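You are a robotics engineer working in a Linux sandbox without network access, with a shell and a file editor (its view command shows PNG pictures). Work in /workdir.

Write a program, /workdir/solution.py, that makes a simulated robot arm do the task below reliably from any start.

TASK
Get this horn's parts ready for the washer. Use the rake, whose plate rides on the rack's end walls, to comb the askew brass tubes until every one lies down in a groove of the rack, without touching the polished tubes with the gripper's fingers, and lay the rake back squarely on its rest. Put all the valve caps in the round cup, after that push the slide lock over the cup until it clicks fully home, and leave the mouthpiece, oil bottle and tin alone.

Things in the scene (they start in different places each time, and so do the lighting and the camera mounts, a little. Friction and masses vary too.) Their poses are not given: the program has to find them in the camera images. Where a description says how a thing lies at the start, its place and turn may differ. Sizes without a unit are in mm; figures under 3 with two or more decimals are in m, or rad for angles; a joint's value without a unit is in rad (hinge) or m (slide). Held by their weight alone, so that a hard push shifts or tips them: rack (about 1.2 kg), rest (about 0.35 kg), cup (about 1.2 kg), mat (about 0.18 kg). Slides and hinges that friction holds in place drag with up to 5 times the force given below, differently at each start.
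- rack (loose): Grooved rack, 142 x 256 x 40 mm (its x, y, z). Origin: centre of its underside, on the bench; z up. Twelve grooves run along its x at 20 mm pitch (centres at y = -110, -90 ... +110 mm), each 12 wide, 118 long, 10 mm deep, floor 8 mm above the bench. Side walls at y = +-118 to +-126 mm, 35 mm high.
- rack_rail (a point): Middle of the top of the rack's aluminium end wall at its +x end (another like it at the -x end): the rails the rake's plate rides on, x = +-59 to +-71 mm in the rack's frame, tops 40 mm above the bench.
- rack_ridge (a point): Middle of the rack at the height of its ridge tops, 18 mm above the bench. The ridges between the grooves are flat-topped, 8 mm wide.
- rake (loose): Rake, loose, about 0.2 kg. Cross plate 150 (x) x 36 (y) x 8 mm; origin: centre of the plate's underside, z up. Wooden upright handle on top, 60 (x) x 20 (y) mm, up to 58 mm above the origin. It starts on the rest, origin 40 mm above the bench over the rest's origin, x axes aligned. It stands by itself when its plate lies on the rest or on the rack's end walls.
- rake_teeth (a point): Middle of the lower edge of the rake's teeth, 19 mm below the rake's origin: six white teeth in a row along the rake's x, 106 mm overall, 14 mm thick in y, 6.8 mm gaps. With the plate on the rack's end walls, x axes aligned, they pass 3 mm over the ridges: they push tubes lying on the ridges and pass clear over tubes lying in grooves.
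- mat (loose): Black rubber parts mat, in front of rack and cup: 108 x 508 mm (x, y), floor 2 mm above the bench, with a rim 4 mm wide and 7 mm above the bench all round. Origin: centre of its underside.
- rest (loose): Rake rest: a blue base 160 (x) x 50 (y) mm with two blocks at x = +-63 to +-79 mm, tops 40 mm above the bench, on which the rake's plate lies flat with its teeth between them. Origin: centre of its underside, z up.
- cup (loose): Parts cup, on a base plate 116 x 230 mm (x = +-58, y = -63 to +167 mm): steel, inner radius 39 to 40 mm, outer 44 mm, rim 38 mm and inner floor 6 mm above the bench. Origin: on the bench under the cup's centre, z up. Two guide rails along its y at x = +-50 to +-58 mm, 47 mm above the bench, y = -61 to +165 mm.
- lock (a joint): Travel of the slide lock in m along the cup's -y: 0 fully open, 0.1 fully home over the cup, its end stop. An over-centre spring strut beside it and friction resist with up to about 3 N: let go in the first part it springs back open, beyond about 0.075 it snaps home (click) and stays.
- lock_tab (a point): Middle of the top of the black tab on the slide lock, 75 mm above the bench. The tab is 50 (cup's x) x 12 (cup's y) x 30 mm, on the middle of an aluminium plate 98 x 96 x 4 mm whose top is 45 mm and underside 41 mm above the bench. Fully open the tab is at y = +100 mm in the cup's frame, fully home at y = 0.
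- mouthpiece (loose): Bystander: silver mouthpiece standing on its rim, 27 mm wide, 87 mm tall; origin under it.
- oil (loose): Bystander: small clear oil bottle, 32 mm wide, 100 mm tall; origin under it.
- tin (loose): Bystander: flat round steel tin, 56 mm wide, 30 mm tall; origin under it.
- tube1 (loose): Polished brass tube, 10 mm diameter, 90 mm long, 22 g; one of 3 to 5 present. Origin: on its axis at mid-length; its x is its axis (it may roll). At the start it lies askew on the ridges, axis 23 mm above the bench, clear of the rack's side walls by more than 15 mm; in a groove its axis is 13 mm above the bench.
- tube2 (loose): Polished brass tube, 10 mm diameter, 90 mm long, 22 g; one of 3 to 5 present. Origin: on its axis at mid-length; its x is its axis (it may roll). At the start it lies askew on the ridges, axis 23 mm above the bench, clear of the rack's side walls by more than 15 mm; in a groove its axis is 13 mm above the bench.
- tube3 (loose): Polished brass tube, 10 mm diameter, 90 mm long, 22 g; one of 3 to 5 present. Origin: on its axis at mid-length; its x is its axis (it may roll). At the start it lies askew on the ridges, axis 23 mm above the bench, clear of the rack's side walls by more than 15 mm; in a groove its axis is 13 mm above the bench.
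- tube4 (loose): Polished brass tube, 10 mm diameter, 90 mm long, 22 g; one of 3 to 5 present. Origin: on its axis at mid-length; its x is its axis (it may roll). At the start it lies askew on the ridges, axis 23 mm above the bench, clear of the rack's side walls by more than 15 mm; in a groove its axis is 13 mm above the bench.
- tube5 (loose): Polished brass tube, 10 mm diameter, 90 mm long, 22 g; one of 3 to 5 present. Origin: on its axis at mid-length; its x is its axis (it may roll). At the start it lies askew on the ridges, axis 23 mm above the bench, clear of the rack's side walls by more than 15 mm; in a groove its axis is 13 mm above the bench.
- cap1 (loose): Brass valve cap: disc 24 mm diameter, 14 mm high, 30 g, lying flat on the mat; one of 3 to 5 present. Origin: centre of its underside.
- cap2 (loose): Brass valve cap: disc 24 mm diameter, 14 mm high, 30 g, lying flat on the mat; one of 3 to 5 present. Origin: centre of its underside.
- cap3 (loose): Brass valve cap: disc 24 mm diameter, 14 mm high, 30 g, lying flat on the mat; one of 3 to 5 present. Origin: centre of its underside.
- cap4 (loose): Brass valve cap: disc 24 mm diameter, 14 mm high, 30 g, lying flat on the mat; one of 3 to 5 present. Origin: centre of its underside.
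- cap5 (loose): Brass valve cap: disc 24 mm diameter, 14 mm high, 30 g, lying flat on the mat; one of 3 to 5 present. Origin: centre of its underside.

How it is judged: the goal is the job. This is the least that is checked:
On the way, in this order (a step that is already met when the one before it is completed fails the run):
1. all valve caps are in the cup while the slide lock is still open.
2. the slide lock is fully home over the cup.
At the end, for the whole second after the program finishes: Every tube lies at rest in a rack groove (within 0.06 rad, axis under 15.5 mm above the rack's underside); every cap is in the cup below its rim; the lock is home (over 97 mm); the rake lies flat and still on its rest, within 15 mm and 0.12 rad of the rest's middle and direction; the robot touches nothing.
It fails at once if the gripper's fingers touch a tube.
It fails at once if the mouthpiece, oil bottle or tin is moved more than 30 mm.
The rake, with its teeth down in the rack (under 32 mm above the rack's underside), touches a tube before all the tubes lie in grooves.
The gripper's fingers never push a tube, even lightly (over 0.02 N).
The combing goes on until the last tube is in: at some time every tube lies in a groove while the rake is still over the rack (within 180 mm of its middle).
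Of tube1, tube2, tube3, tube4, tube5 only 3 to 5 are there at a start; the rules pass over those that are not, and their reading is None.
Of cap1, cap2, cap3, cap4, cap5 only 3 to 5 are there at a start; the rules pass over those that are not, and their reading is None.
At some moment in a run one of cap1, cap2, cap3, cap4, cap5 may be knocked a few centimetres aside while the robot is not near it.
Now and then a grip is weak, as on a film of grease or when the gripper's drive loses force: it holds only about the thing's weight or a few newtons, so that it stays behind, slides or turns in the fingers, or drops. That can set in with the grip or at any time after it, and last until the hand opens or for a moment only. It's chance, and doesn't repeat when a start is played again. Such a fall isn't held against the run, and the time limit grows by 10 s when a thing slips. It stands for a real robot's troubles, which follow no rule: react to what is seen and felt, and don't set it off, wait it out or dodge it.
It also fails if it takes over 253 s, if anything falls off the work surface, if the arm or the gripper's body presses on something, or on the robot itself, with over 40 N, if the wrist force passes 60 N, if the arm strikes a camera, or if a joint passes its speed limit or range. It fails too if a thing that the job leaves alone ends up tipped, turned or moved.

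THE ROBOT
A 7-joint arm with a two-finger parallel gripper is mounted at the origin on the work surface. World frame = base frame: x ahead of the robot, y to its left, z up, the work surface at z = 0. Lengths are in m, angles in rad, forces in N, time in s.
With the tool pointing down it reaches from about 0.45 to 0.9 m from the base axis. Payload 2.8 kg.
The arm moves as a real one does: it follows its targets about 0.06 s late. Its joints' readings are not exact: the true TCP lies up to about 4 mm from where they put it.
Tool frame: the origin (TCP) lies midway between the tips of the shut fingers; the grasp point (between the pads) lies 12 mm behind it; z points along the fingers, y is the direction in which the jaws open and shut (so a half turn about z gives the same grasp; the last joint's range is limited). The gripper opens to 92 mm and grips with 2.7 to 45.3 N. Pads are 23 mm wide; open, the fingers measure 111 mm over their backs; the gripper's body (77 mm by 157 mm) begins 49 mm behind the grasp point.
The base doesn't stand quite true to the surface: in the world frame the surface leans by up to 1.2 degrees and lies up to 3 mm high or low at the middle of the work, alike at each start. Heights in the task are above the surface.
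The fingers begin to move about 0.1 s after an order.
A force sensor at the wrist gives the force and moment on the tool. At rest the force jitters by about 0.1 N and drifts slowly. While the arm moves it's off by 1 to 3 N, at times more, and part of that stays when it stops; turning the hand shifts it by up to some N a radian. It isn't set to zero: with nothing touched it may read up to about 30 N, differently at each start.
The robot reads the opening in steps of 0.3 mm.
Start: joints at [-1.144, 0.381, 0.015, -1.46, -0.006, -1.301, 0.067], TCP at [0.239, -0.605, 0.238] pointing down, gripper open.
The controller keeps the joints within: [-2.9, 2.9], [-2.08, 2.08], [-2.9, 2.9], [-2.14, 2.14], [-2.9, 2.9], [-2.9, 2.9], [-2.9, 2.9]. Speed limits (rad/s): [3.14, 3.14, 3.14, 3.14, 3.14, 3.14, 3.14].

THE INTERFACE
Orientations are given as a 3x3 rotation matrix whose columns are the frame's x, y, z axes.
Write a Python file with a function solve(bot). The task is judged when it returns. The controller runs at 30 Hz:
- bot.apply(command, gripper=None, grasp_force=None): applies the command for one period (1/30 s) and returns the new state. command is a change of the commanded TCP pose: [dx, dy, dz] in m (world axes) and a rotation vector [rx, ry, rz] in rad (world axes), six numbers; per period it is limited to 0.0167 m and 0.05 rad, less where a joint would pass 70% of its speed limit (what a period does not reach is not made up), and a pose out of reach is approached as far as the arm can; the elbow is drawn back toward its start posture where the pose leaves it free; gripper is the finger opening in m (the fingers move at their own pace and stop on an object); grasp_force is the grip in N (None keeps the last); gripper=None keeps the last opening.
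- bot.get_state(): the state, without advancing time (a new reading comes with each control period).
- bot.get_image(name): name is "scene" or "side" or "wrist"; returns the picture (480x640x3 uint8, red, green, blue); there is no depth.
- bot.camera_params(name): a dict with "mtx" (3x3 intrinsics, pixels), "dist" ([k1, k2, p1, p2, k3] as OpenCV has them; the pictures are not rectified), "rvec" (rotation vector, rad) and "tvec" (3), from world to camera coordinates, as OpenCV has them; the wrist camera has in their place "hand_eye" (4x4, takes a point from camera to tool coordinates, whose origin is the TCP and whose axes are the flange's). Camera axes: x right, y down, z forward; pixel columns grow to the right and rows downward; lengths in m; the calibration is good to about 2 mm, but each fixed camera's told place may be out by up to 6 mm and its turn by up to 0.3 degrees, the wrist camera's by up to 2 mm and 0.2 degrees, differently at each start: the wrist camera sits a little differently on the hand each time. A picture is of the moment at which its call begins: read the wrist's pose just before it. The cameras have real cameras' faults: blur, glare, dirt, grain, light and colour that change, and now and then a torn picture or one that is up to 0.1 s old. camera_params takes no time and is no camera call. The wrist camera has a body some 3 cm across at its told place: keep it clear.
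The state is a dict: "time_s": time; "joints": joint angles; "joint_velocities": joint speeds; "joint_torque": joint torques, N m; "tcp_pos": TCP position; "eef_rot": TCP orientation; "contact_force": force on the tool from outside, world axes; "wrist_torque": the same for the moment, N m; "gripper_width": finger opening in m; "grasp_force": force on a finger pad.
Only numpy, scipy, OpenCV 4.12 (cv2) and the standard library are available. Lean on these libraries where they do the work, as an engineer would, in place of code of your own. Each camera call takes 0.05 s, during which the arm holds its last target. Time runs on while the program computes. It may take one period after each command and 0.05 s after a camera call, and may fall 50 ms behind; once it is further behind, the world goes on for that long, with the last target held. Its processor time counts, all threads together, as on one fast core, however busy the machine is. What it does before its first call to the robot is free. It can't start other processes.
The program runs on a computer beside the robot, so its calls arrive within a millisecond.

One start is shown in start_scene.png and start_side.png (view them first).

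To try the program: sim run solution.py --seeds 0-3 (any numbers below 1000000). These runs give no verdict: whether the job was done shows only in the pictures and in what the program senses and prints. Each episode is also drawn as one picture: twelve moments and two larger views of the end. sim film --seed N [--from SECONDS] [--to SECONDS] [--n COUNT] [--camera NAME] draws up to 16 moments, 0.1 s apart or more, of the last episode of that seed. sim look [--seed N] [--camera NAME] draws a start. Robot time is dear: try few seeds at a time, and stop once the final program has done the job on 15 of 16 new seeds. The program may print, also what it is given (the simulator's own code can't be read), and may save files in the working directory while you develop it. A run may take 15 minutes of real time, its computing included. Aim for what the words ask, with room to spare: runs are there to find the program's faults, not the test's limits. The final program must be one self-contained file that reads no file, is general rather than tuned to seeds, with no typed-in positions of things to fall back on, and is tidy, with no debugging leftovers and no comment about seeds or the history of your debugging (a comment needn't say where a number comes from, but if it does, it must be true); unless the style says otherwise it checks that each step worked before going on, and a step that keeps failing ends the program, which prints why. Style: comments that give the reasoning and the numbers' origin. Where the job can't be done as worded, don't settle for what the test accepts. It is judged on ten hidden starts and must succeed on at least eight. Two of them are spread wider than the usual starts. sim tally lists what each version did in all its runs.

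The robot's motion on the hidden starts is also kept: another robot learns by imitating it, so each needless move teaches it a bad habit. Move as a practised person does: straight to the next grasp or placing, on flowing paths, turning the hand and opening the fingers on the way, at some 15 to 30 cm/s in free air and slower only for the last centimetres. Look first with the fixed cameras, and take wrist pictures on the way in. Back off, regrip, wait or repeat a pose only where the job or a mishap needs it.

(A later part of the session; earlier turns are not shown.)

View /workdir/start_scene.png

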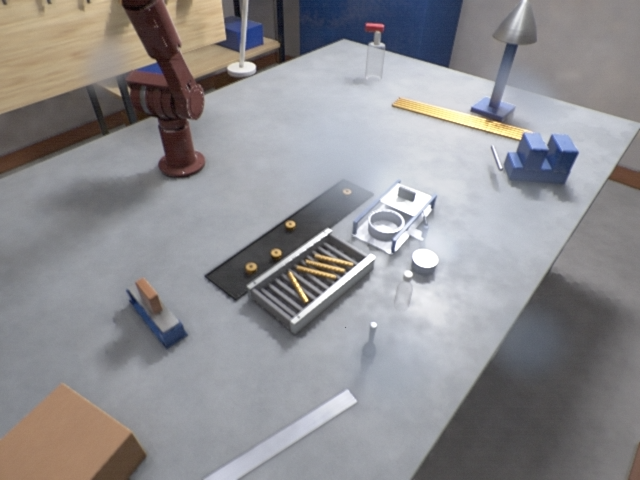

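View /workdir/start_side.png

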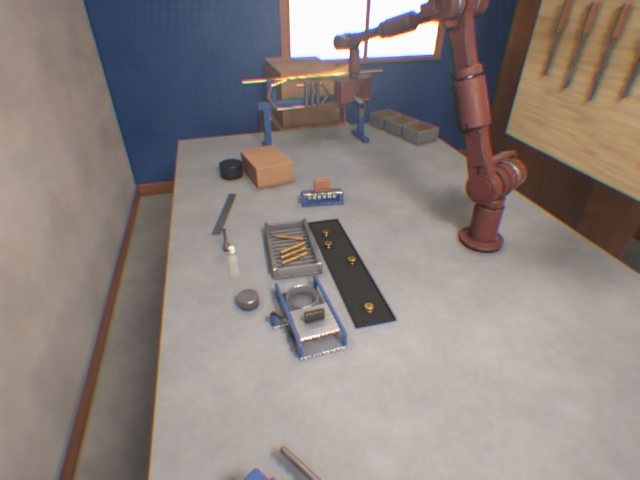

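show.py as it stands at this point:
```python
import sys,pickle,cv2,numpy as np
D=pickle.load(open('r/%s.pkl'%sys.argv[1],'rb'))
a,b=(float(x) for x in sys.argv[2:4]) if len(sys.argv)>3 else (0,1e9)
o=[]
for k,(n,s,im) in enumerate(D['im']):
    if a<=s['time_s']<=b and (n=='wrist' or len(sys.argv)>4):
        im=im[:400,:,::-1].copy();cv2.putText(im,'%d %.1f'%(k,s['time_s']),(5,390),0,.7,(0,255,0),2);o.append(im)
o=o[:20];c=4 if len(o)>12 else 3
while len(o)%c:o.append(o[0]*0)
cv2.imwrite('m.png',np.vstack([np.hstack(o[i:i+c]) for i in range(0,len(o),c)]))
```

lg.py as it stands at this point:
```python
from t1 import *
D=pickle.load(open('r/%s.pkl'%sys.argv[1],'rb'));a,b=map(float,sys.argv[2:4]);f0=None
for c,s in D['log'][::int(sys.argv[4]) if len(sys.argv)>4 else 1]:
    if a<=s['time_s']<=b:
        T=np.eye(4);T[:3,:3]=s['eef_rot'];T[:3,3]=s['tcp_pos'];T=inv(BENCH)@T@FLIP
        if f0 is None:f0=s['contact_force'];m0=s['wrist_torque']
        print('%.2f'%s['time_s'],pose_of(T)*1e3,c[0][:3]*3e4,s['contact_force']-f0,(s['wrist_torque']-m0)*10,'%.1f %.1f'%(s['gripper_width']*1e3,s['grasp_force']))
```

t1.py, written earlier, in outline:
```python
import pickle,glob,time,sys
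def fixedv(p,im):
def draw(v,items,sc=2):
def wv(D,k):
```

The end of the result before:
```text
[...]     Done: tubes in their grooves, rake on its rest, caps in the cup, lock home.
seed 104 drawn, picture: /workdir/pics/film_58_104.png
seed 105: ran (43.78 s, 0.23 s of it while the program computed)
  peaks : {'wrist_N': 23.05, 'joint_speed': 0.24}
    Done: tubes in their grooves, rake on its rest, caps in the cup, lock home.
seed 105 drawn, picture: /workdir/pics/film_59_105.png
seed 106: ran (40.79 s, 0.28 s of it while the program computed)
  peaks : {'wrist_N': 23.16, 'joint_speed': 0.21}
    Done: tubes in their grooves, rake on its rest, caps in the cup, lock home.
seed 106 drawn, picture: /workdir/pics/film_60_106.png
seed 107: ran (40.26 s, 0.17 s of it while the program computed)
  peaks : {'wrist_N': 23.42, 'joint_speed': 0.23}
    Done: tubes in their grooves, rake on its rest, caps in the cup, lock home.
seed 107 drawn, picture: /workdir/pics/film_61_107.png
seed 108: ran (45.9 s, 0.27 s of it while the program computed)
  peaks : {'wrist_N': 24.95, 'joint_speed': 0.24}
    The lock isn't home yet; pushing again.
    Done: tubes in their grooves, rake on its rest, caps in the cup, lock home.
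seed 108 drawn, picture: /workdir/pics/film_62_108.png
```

```bash
cd /workdir && sim film --seed 102 --from 3.3 --to 17 --n 16 --camera wrist; sim film --seed 108 --from 36 --to 45.9 --n 16 --camera wrist; sim film --help | head -20
```

View /workdir/pics/film_56_102.png

```text
picture: /workdir/pics/part_2_102.png
picture: /workdir/pics/part_3_108.png
usage: sim film [-h] [--seed SEED] [--from START] [--to STOP] [--n N]
                [--camera CAMERA]

options:
  -h, --help       show this help message and exit
  --seed SEED
  --from START
  --to STOP
  --n N
  --camera CAMERA
```

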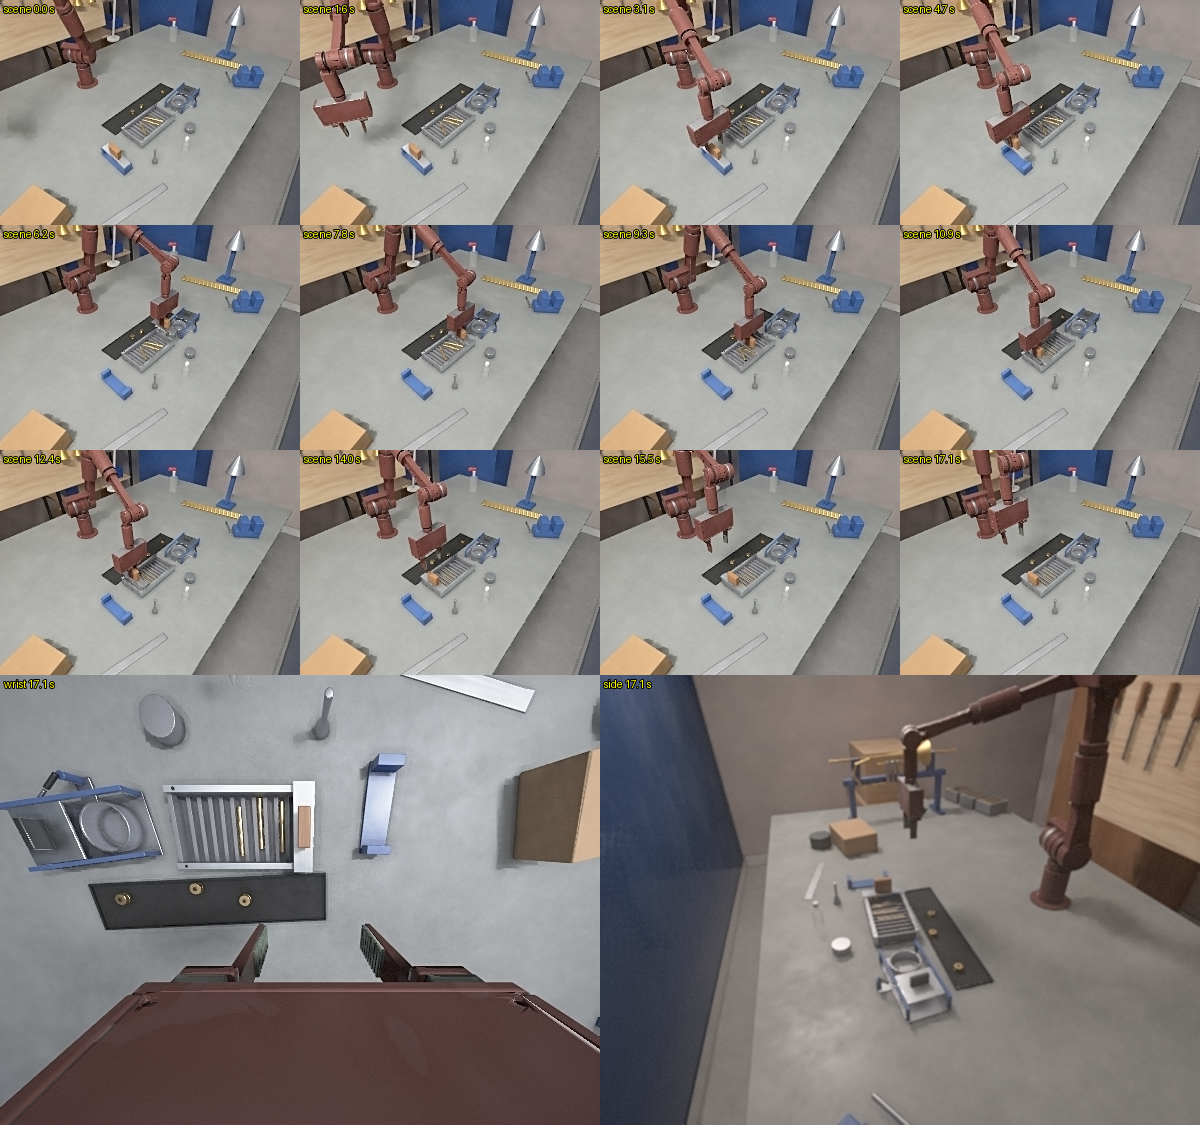

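View /workdir/pics/part_2_102.png

View /workdir/pics/part_3_108.png

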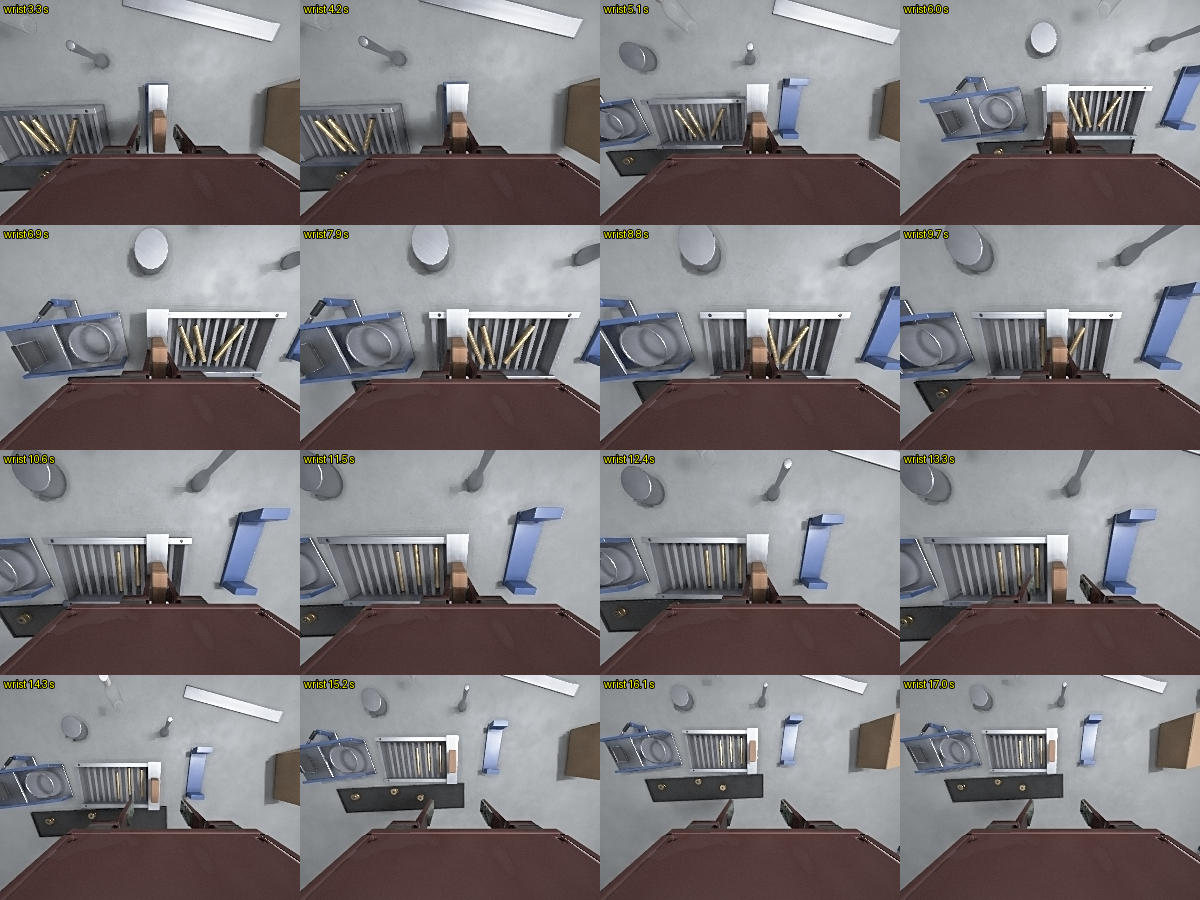

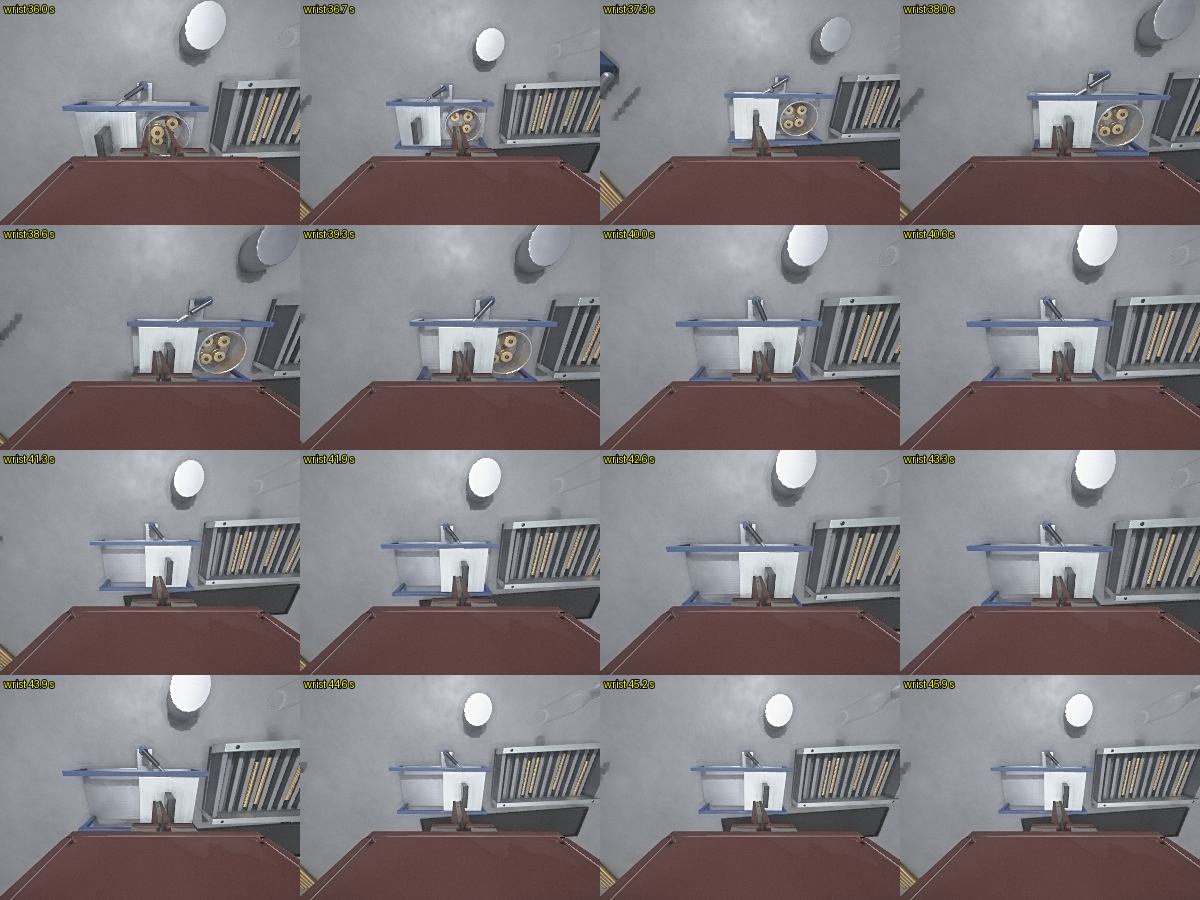

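```bash
cd /workdir && cat keep/sol_dbg.py rec.py > dev.py; for s in 102 108; do (sim run dev.py --seeds $s 2>&1 | sed 's/DBG //; s/array//g' > o/$s.txt) & done; wait; cut -c1-180 o/102.txt o/108.txt
```

```text
seed 102: ran (17.11 s, 0.34 s of it while the program computed)
  peaks (forces smoothed over 0.04 s; joint_speed as a share of its limit): {'wrist_N': 5.48, 'joint_speed': 0.17}
  printed:
    [438.3  50.3   1.3] [596.9 195.7  66.6] [ 606.  -301.5  -82.3] [581.3 -46.9 -57. ] [-46.    8.   33.5  47. ] [ 107.5 -105.5] 3
    rake [-3.1 -1.2 -4.6  5.1] 0.43 t=2.8
    first [ -4.1 -39. ] [ 1.1  0.  40.4]
    held [-0.2 -0.3  0. ] 0.44
    held [-0.2  2.  36.1] 0.42
    rack [ 1.6 -1.7 -2.4 12.2] 0.45 t=6.4
    down [ 0.5 -0.7 41.4 -3.2 -1.6 -0.3]
    sweep False [-0.4 -0.7 -0.3 -0.5] [ 0.2  0.2  2.7 -0.3] [ 0.8  0.8  7.5 -0.2] [  -0.4 -108.2   41.7   -3.    -0.1   -0.1]
    held [-0.1  3.3 66.4] 0.33
    down [-1.1 -1.3 45.1 -2.   1.1  0.1]
    Picking the rake up again: it is loose in the fingers.
    Stopped: the rake can't be found lying in a way that it can be picked up.
    key 4173940
seed 102 drawn, picture: /workdir/pics/film_63_102.png
1 run
seed 108: stopped at 47.32 s: the program stopped with an error, or used up its computing time (47.32 s, 0.3 s of it while the program computed)
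  peaks (forces smoothed over 0.04 s; joint_speed as a share of its limit): {'wrist_N': 24.51, 'joint_speed': 0.24}
  printed:
    Traceback (most recent call last):
      File "/workdir/dev.py", line 1218, in solve
        try:_solve(r)
            ~~~~~~^^^
      File "/workdir/dev.py", line 1200, in solve
        job.do_lock()
        ~~~~~~~~~~~^^
      File "/workdir/dev.py", line 1131, in do_lock
        self.cup = self.refit("cup's rails", RAILS, view, self.cup, (0.006, 0.016, 0.004, 0.04))
                   ~~~~~~~~~~^^^^^^^^^^^^^^^^^^^^^^^^^^^^^^^^^^^^^^^^^^^^^^^^^^^^^^^^^^^^^^^^^^^
      File "/workdir/dev.py", line 666, in refit
        T, score = fit(shape, [view], guess, reach)
                   ~~~^^^^^^^^^^^^^^^^^^^^^^^^^^^^^
      File "/workdir/dev.py", line 261, in fit
        moves, score = search(start, np.ceil(reach / (unit * step) - 1e-6).astype(int), step)
                       ~~~~~~^^^^^^^^^^^^^^^^^^^^^^^^^^^^^^^^^^^^^^^^^^^^^^^^^^^^^^^^^^^^^^^^
      File "/workdir/dev.py", line 251, in search
        found = sample(view.edges(blur), shifted.reshape(len(flat), -1, 2))
      File "/workdir/dev.py", line 148, in sample
        return cv2.remap(image, np.ascontiguous(uv, np.float32), None, cv2.INTER_LINEAR)
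               ~~~~~~~~~^^^^^^^^^^^^^^^^^^^^^^^^^^^^^^^^^^^^^^^^^^^^^^^^^^^^^^^^^^^^^^^^^^^^^
    cv2.error: OpenCV(4.12.0) /io/opencv/modules/imgproc/src/imgwarp.cpp:1713: error: (-215:Assertion failed) dst.cols < SHRT_MAX && dst.rows < SHRT_MAX && src.cols < SHRT_MAX && s
    
    [484.2  34.5  -1.3] [636.  173.  -74.9] [ 529.6 -387.9   54.4] [645.6 -58.1 -39.2] [-47.5  12.5  36.5  63.5] [ 107.5 -105.5] 4
    rake [-8.7 -8.  -3.4  5.1] 0.52 t=2.5
    first [ -2.2 -28.9] [-1.  -0.  60.3]
    held [-0.2 -1.5 14.4] 0.57
    held [-0.5 -1.5 20.2] 0.49
    rack [ 1.8 -0.1 -2.8  2. ] 0.50 t=6.4
    down [ 0.4  2.1 37.8  3.1 -1.7 -0.3]
    sweep True [-0.1 -0.4 -0.7 -0.5] [ 0.3  0.4  2.6 -0.3] [ 2.4  2.6  7.9 -0. ] [ 0.  -0.6 38.   0.1  0.8  3. ]
    held [-0.2 -0.8 20.2] 0.48
    rack [-0.2 -5.5 -3.  -4.1] 0.50 t=10.5
    tubes [ -52.   32.   50. -320.    0.    0.]
    A tube isn't in its groove yet; combing again.
    held [ -0.2  -1.4 -10.1] 0.53
    rack [-0.2  0.6 -3.  -0. ] 0.57 t=11.5
    down [ 0.4  1.1 38.3  1.1 -0.3 -0. ]
    sweep False [-0.1 -0.4  0.6 -0.7] [ 0.6  0.5  2.4 -0.6] [ 0.9  1.2  5.7 -0.4] [  0.6 107.1  38.1   1.5  -0.8   0.1]
    held [-0.3 -1.6  8.7] 0.47
    rack [ 0.3 -1.1 -2.6  2. ] 0.59 t=17.1
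    tubes [-31. -10.  29.  50.   0.   0.   0.   0.]
    held [-0.  -1.2 14.4] 0.57
    down [-0.  -0.2 38.9 -0.   0.4 -0. ]
    placed [ 0.  -0.3 37.8  0.   0.   0. ] 0.6339254975318909
    cap [(([2.5, 2.5]), 0.66)] 0.00
    grip 23.2 [-0.8  0.3 -1.7  0.2  1.8  0.3]
    cup [ 1.7  3.8 -4.  -5.6] 0.49 t=26.1
    release False 23.5 [-0.6  1.4 39.6  1.  -0.6  0.3]
    cap [(([0.8, 1. ]), 0.65)] 0.03
    grip 23.2 [-0.4  0.2 -1.7  0.3  1.2 -0.3]
    cup [-0.2 -0.3 -3.4  0. ] 0.49 t=31.8
    release False 23.5 [-1.9 -1.8 41.  -1.8  3.1 -1.5]
    cap [(([2.1, 2.2]), 0.64)] 0.00
    grip 23.2 [-1.1  1.6 -1.8  3.6  1.8 -0.1]
    cup [-0.2 -0.1 -3.  -2.2] 0.46 t=36.3
    release False 23.5 [-0.9 -0.3 40.4 -0.   3.  -1. ]
    cap [(([1.2, 4.8]), 0.63)] 0.00
    grip 23.2 [-0.1 -1.3 -1.6 -2.   1.3 -1.1]
    cup [-0.   0.2 -3.4  2.2] 0.47 t=41.3
    release False 23.5 [-1.2  0.7 40.4  0.5  2.9 -0.9]
    counted 3 of 4 4
    lock end [ 3.5  6.9 44.  -0.4  2.7 22. ] max [ 2.1  6.4 24.4]
    cup's rails [ 1.4 -5.7 -2.6 -1.2] 0.31 t=47.1
    cup's rails [ 1.2 -6.3 -2.4 -3.5] 0.32 t=47.3
    key 3768722
seed 108 drawn, picture: /workdir/pics/film_64_108.png
1 run
```

```bash
cd /workdir && cp r/4173940.pkl keep/s102.pkl; cp r/3768722.pkl keep/s108.pkl; sim tally | tail -3; python3 show.py 4173940 2 20; cp m.png m0.png; python3 lg.py 3768722 43.8 47 2; cat > t12.py <<'E'
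from t1 import *
D=pickle.load(open('keep/s108.pkl','rb'))
for i,x in enumerate(D['im']):print(i,x[0],round(x[1]['time_s'],1),end='; ')
tile([cv2.resize(x[2][60:360,120:520,::-1],None,fx=2.2,fy=2.2) for x in D['im'][-3:-1]],2,'m1.png')
E
python3 t12.py
```

View /workdir/m0.png

View /workdir/m1.png

```text
version 24, solution.py: 1 runs, on seeds 100; peak wrist force 24 N, highest fall 15 mm, largest shift of a thing to be left alone 0 mm
version 25, solution.py as it stands: 8 runs, on seeds 101-108; peak wrist force 25 N, highest fall 20 mm, largest shift of a thing to be left alone 0 mm
version 26, dev.py: 2 runs, on seeds 102,108; peak wrist force 24 N, highest fall 20 mm, largest shift of a thing to be left alone 0 mm
43.83 [640.  283.7  46.8 -84.5   0.4  -1.1] [ -3.6  10.6 -28.8] [0. 0. 0.] [0. 0. 0.] 0.6 0.0
43.90 [640.1 284.3  44.9 -83.8  -0.9  -0.2] [ -4.4   9.3 -29.9] [ 0.5 -0.3  0.1] [-0.2  0.   0. ] 0.6 0.0
43.97 [640.  284.4  44.4 -82.5  -1.1  -1.6] [ -4.3   7.9 -32.5] [-1.3 -1.5  8.4] [-2.9  3.2 -0.1] 0.6 4.2
44.03 [640.  284.4  44.4 -81.2  -1.7  -2.9] [ -8.5  -8.7 -19. ] [-2.  -2.1  9.2] [-3.8  4.4 -0.3] 0.6 4.7
44.10 [640.  284.4  44.4 -81.   -2.   -2.8] [ -9.4  -9.2 -18.6] [-1.5 -1.3 11.3] [-2.6  3.5 -0.3] 0.6 5.8
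44.17 [640.  284.4  44.3 -79.9  -3.1  -2.1] [ -8.5  -6.4 -14.5] [-2.2 -1.2 14.2] [-2.5  4.8 -0.5] 0.6 7.2
44.23 [640.  284.4  44.3 -79.   -4.5  -1.4] [-10.8  -6.  -10.7] [-2.1 -0.9 15.4] [-2.   4.7 -0.5] 0.6 7.8
44.30 [640.  284.4  44.3 -78.4  -5.9  -0.6] [-10.1  -3.3  -9.3] [-1.5 -0.7 15.8] [-1.3  3.6 -0.5] 0.6 8.0
44.37 [640.  284.4  44.2 -77.6  -7.1  -0.3] [ -5.1 -24.1  -8.7] [-1.  -0.8 16.7] [-1.8  2.4 -0.5] 0.6 8.4
44.43 [640.  284.4  44.2 -76.3  -8.6   1.5] [ -6.7 -63.2  -7.2] [ 0.1  0.1 16.7] [ 0.2  0.6 -0.5] 0.6 8.5
44.50 [640.  284.4  44.2 -73.  -12.4   5.6] [ -7.  -88.5  -6.7] [ 0.2  0.9 18.1] [ 0.8  1.2 -0.6] 0.6 9.1
44.57 [639.8 283.2  44.3 -74.1 -12.8  13.3] [  -6.1 -101.    -7.1] [ 1.7  5.5 15. ] [ 9.  -2.6 -0.6] 0.6 7.6
44.63 [639.2 279.   44.2 -72.3 -12.1  14.2] [  -5.6 -101.    -8.7] [ 0.4  5.2 16.8] [ 9.1  0.  -0.4] 0.6 8.6
44.70 [638.8 273.7  44.2 -71.4 -11.8  14.4] [  -7.5 -100.9   -6.3] [ 0.5  5.1 18.8] [ 9.4  0.8 -0.3] 0.6 9.2
44.77 [638.5 267.5  44.2 -71.3 -11.7  14. ] [  -8.  -100.8   -4. ] [ 0.1  5.6 19.3] [ 9.6  0.9 -0.3] 0.6 9.6
44.83 [638.2 260.9  44.1 -71.6 -11.7  13.4] [  -7.9 -100.8   -3.1] [ 0.1  5.9 19.4] [ 9.6  0.8 -0.1] 0.6 9.8
44.90 [638.  254.3  44.1 -71.9 -11.6  12.8] [  -8.5 -100.8   -3.4] [-0.2  5.8 19.6] [ 9.7  0.8 -0.1] 0.6 10.0
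44.97 [637.8 247.6  44.1 -72.4 -11.5  12.1] [  -8.1 -100.8   -4.7] [ 0.3  5.7 19.9] [ 9.8  0.7 -0.1] 0.6 10.3
45.03 [637.6 240.9  44.1 -73.  -11.5  11.4] [  -7.8 -100.8   -3.3] [ 0.3  5.5 20.4] [10.   0.9 -0.1] 0.6 10.7
45.10 [637.4 234.3  44.1 -73.6 -11.3  10.7] [  -7.5 -100.8   -1.6] [ 0.7  6.  21.4] [9.9 0.7 0.1] 0.6 10.9
45.17 [637.1 227.5  44.1 -74.  -11.    9.9] [  -8.  -100.8   -0.9] [-0.1  5.  21.1] [9.8 0.7 0.1] 0.6 11.0
45.23 [636.8 220.7  44.  -74.1 -10.6   9. ] [  -8.3 -100.8   -0.3] [-0.   6.7 21.7] [10.   0.7  0.1] 0.6 11.1
45.30 [636.4 213.8  44.  -74.1 -10.    8.1] [ -8.5 -99.1   0.4] [-0.2  5.9 22.5] [ 9.6  1.  -0. ] 0.6 11.3
45.37 [635.9 207.   44.  -73.9  -9.1   6.7] [ -6.7 -74.7  -2.2] [-0.3  5.3 22.3] [9.1 1.9 0.1] 0.6 11.5
45.43 [635.5 201.1  44.  -73.8  -8.    4.9] [ -4.9 -39.8  -0.7] [-1.1  4.3 24. ] [7.8 3.5 0.1] 0.6 12.1
45.50 [635.2 197.6  44.  -74.9  -7.3   3.7] [ -5.8 -40.8   3.8] [-1.2  4.  24.1] [7.3 3.3 0.2] 0.6 12.0
45.57 [635.  195.1  44.  -75.3  -6.9   3.1] [ -4.7 -40.4   2.9] [-0.1  4.6 22.9] [7.2 1.6 0.1] 0.6 11.4
45.63 [634.7 192.2  44.  -76.   -6.3   2.2] [ -3.6 -40.5   1.2] [-0.2  4.1 22.5] [6.8 1.8 0.3] 0.6 11.5
45.70 [634.5 189.2  44.  -76.8  -5.6   1.3] [ -4.  -37.6   1.2] [-0.9  3.8 23. ] [6.4 2.7 0.4] 0.6 11.7
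45.77 [634.3 186.4  44.  -77.5  -5.    0.6] [ -5.2 -34.2   2.3] [-0.9  3.6 22.7] [6.1 2.6 0.4] 0.6 11.6
45.83 [634.1 183.7  44.  -78.2  -4.4  -0.2] [ -4.8 -31.5   1.2] [-0.5  3.5 22.2] [5.6 1.8 0.6] 0.6 11.4
45.90 [633.9 181.2  44.  -78.9  -3.8  -0.6] [ -3.7 -29.3   0.5] [-0.1  3.2 21.7] [5.3 1.5 0.8] 0.6 11.3
45.97 [633.7 179.   44.  -79.6  -3.2  -0.7] [ -3.3 -28.    0.3] [-0.5  3.  22.4] [5.  1.6 0.8] 0.6 11.4
46.03 [633.6 177.   44.  -79.9  -2.6  -0.8] [ -3.4 -21.4   1.2] [-1.   3.  22.5] [4.8 1.7 0.9] 0.6 11.4
46.10 [633.4 175.2  44.  -80.5  -2.   -0.9] [-2.4 -3.1  0.5] [ 0.   2.9 21.9] [4.4 1.2 1. ] 0.6 11.2
46.17 [633.4 174.4  44.  -81.1  -1.5  -1. ] [-0.8  0.1  0. ] [-0.2  2.6 22.1] [4.3 1.1 0.9] 0.6 11.2
46.23 [633.3 174.2  44.  -81.2  -1.3  -1.1] [-0.2 12.8 17.8] [ 1.   2.4 20. ] [ 4.1 -1.3  1. ] 0.6 10.2
46.30 [633.3 174.1  44.1 -81.1  -1.2  -1.6] [ 8.  11.7 18.8] [ 3.1  2.8 16.7] [ 4.3 -5.4  0.8] 0.6 8.6
46.37 [633.2 173.1  44.2 -80.3  -0.5  -4.9] [15.5 13.  19.1] [ 4.4  2.9 12.4] [ 4.3 -7.5  0.5] 0.6 6.5
46.43 [632.3 172.4  44.2 -81.7   3.3  -6.6] [20.5 13.3 19.9] [ 2.6  1.5 10.6] [ 2.7 -5.2  0.3] 0.6 5.7
46.50 [632.  172.3  44.3 -83.3   6.1  -6.6] [13.2  6.3 20.7] [3.2 1.1 6.3] [ 1.9 -6.1  0.2] 0.6 3.5
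46.57 [631.8 172.3  44.4 -84.4   8.4  -6.2] [ 5.2 17.2 13. ] [2.8 0.7 4.2] [ 1.  -5.7  0.1] 0.6 2.5
46.63 [631.5 172.2  44.4 -86.9  10.3  -4.8] [-4.7 36.8 29.9] [2.6 1.6 4.7] [ 2.6 -4.9  0.2] 0.6 2.7
46.70 [630.6 172.1  44.5 -90.3  13.7  -5.7] [-2.6 47.3 96.4] [2.7 0.9 0.8] [ 0.9 -3.9  0. ] 0.6 0.8
46.77 [625.2 172.7  46.8 -92.7  28.6 -10.8] [  8.7  23.3 162.8] [-0.7  0.1 -1.3] [-0.2 -0.   0. ] 0.6 0.0
46.83 [624.5 175.7  56.3 -90.6  30.3 -10.3] [ 12.2   1.2 205. ] [-0.8 -0.1 -1.8] [-0.  -0.  -0.1] 0.6 0.0
46.90 [627.  178.9  70.4 -87.1  22.6  -6.5] [ 12.2  12.  204.9] [ 1.2  0.4 -1.2] [ 0.5 -1.7  0. ] 0.6 0.0
46.97 [628.3 180.2  84.7 -85.9  20.2  -4.8] [  9.4  11.8 162.9] [ 0.4 -0.4 -0.4] [-0.1 -0.2 -0. ] 0.6 0.0
0 scene 0.0; 1 side 0.1; 2 wrist 2.4; 3 wrist 3.6; 4 wrist 4.1; 5 wrist 6.4; 6 wrist 10.4; 7 wrist 11.4; 8 wrist 17.1; 9 wrist 19.3; 10 wrist 21.1; 11 wrist 22.7; 12 wrist 26.1; 13 wrist 28.8; 14 wrist 31.7; 15 wrist 33.6; 16 wrist 36.3; 17 wrist 38.5; 18 wrist 41.2; 19 wrist 42.3; 20 scene 42.4; 21 side 42.4; 22 wrist 47.1; 23 wrist 47.2; 24 wrist 47.3;
```

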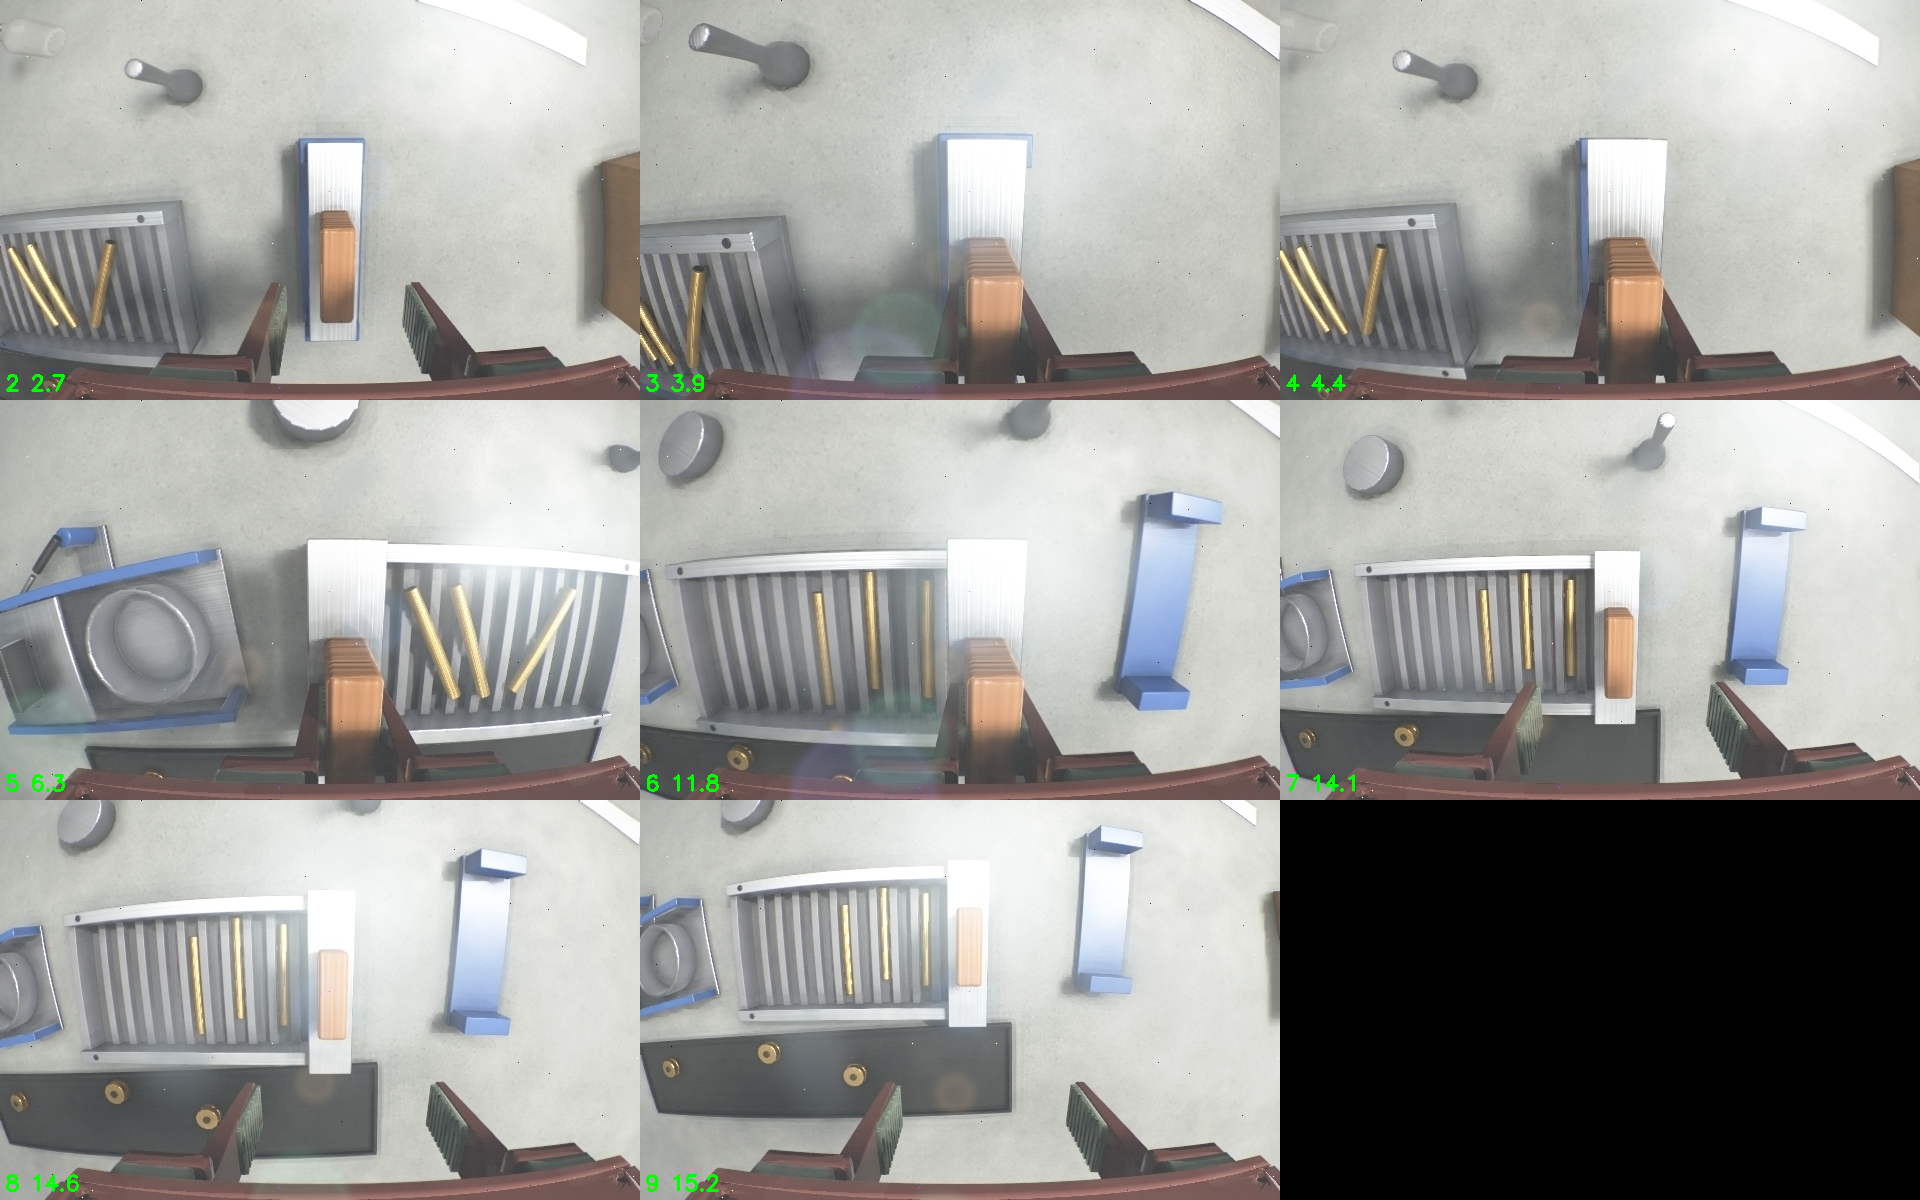

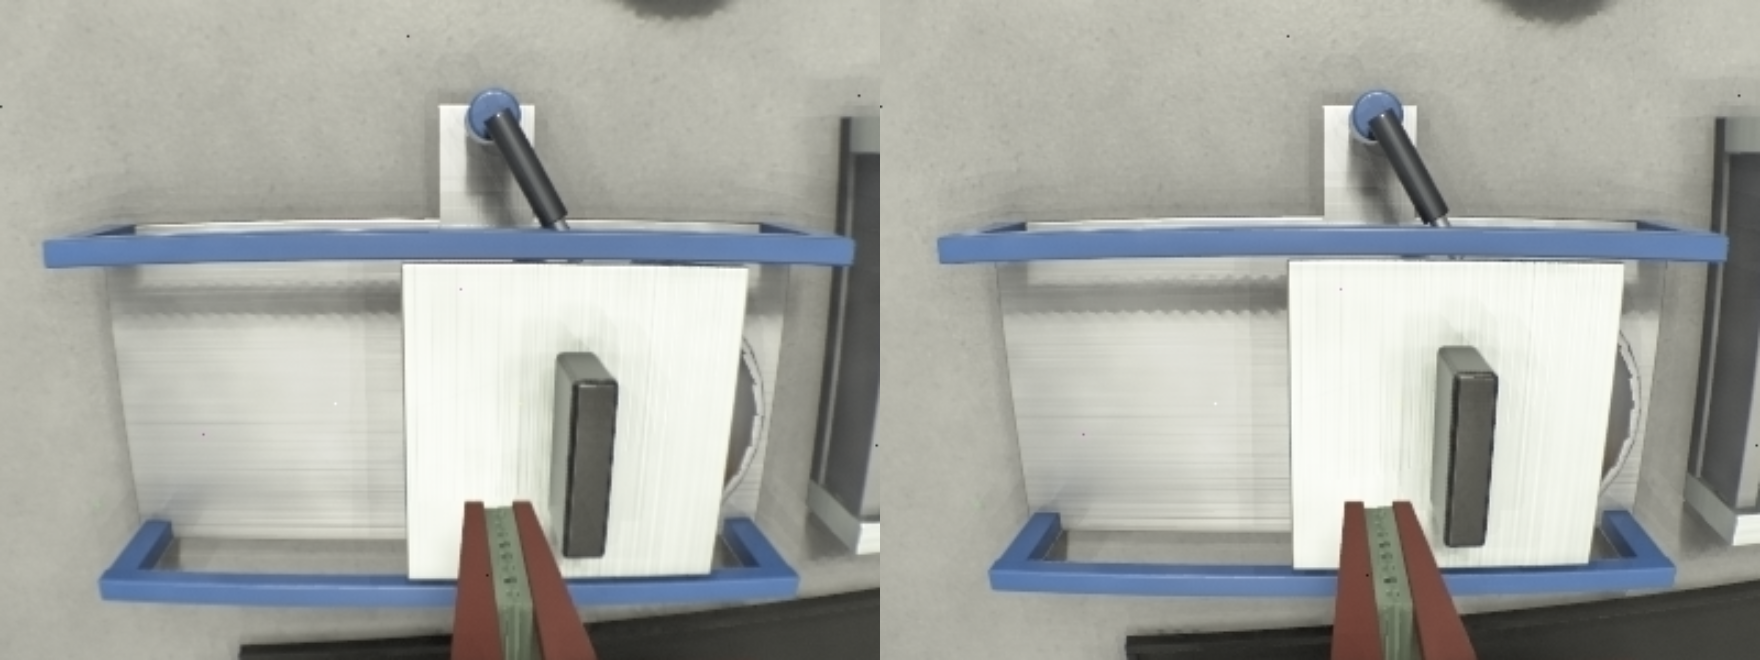

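```bash
cd /workdir && cat > t13.py <<'E'
from t1 import *
D=pickle.load(open('keep/s102.pkl','rb'))
for i in (7,8,9):
    v=wv(D,i);r=find_handle(v,v.hand[:3,3]*[1,1,.2]);print(pose_of(v.hand)*1e3,None if r is None else len(r))
    if r is not None:
        ray,eye=r.mean(0),v.camera[:3,3];h=eye+ray*(.05-eye[2])/ray[2];print(h,moved(inv(v.hand),h)*1e3)
    u=[(338,255),(333,195),(328,145)][i-7];print(v.image[u[1],u[0]-15:u[0]+16:3].tolist())
    rgb = cv2.GaussianBlur(v.image.astype(np.float32), (5, 5), 0)
    bench = rgb[:300:8, ::8].reshape(-1, 3) + 1;print(np.median(bench / bench.mean(1, keepdims=True), axis=0)*100)
E
python3 t13.py
```

```text
[ 573.  -157.6  169.6  -47.4  -66.9   -0.5] 209
[ 0.6 -0.2  0. ] [ -16.8   -3.9 -118.7]
[[145, 137, 129], [141, 110, 87], [232, 185, 148], [222, 169, 128], [231, 179, 136], [234, 181, 139], [222, 169, 126], [233, 182, 138], [226, 175, 131], [242, 194, 152], [223, 195, 169]]
[100.2 100.9  98.9]
[ 534.3 -160.5  170.2  -49.2   -1.5   -0.2] None
[[202, 193, 191], [233, 213, 200], [241, 219, 200], [244, 220, 201], [242, 218, 200], [243, 219, 200], [243, 220, 200], [247, 225, 205], [242, 221, 202], [244, 225, 209], [250, 243, 236]]
[ 99.9 100.8  99.4]
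[ 503.4 -160.3  210.5  -49.1    0.1    0.1] None
[[220, 223, 222], [205, 197, 190], [244, 227, 211], [242, 224, 205], [250, 231, 211], [252, 233, 213], [245, 225, 205], [251, 232, 212], [246, 228, 208], [241, 226, 210], [255, 254, 248]]
[ 99.8 100.8  99.5]
```

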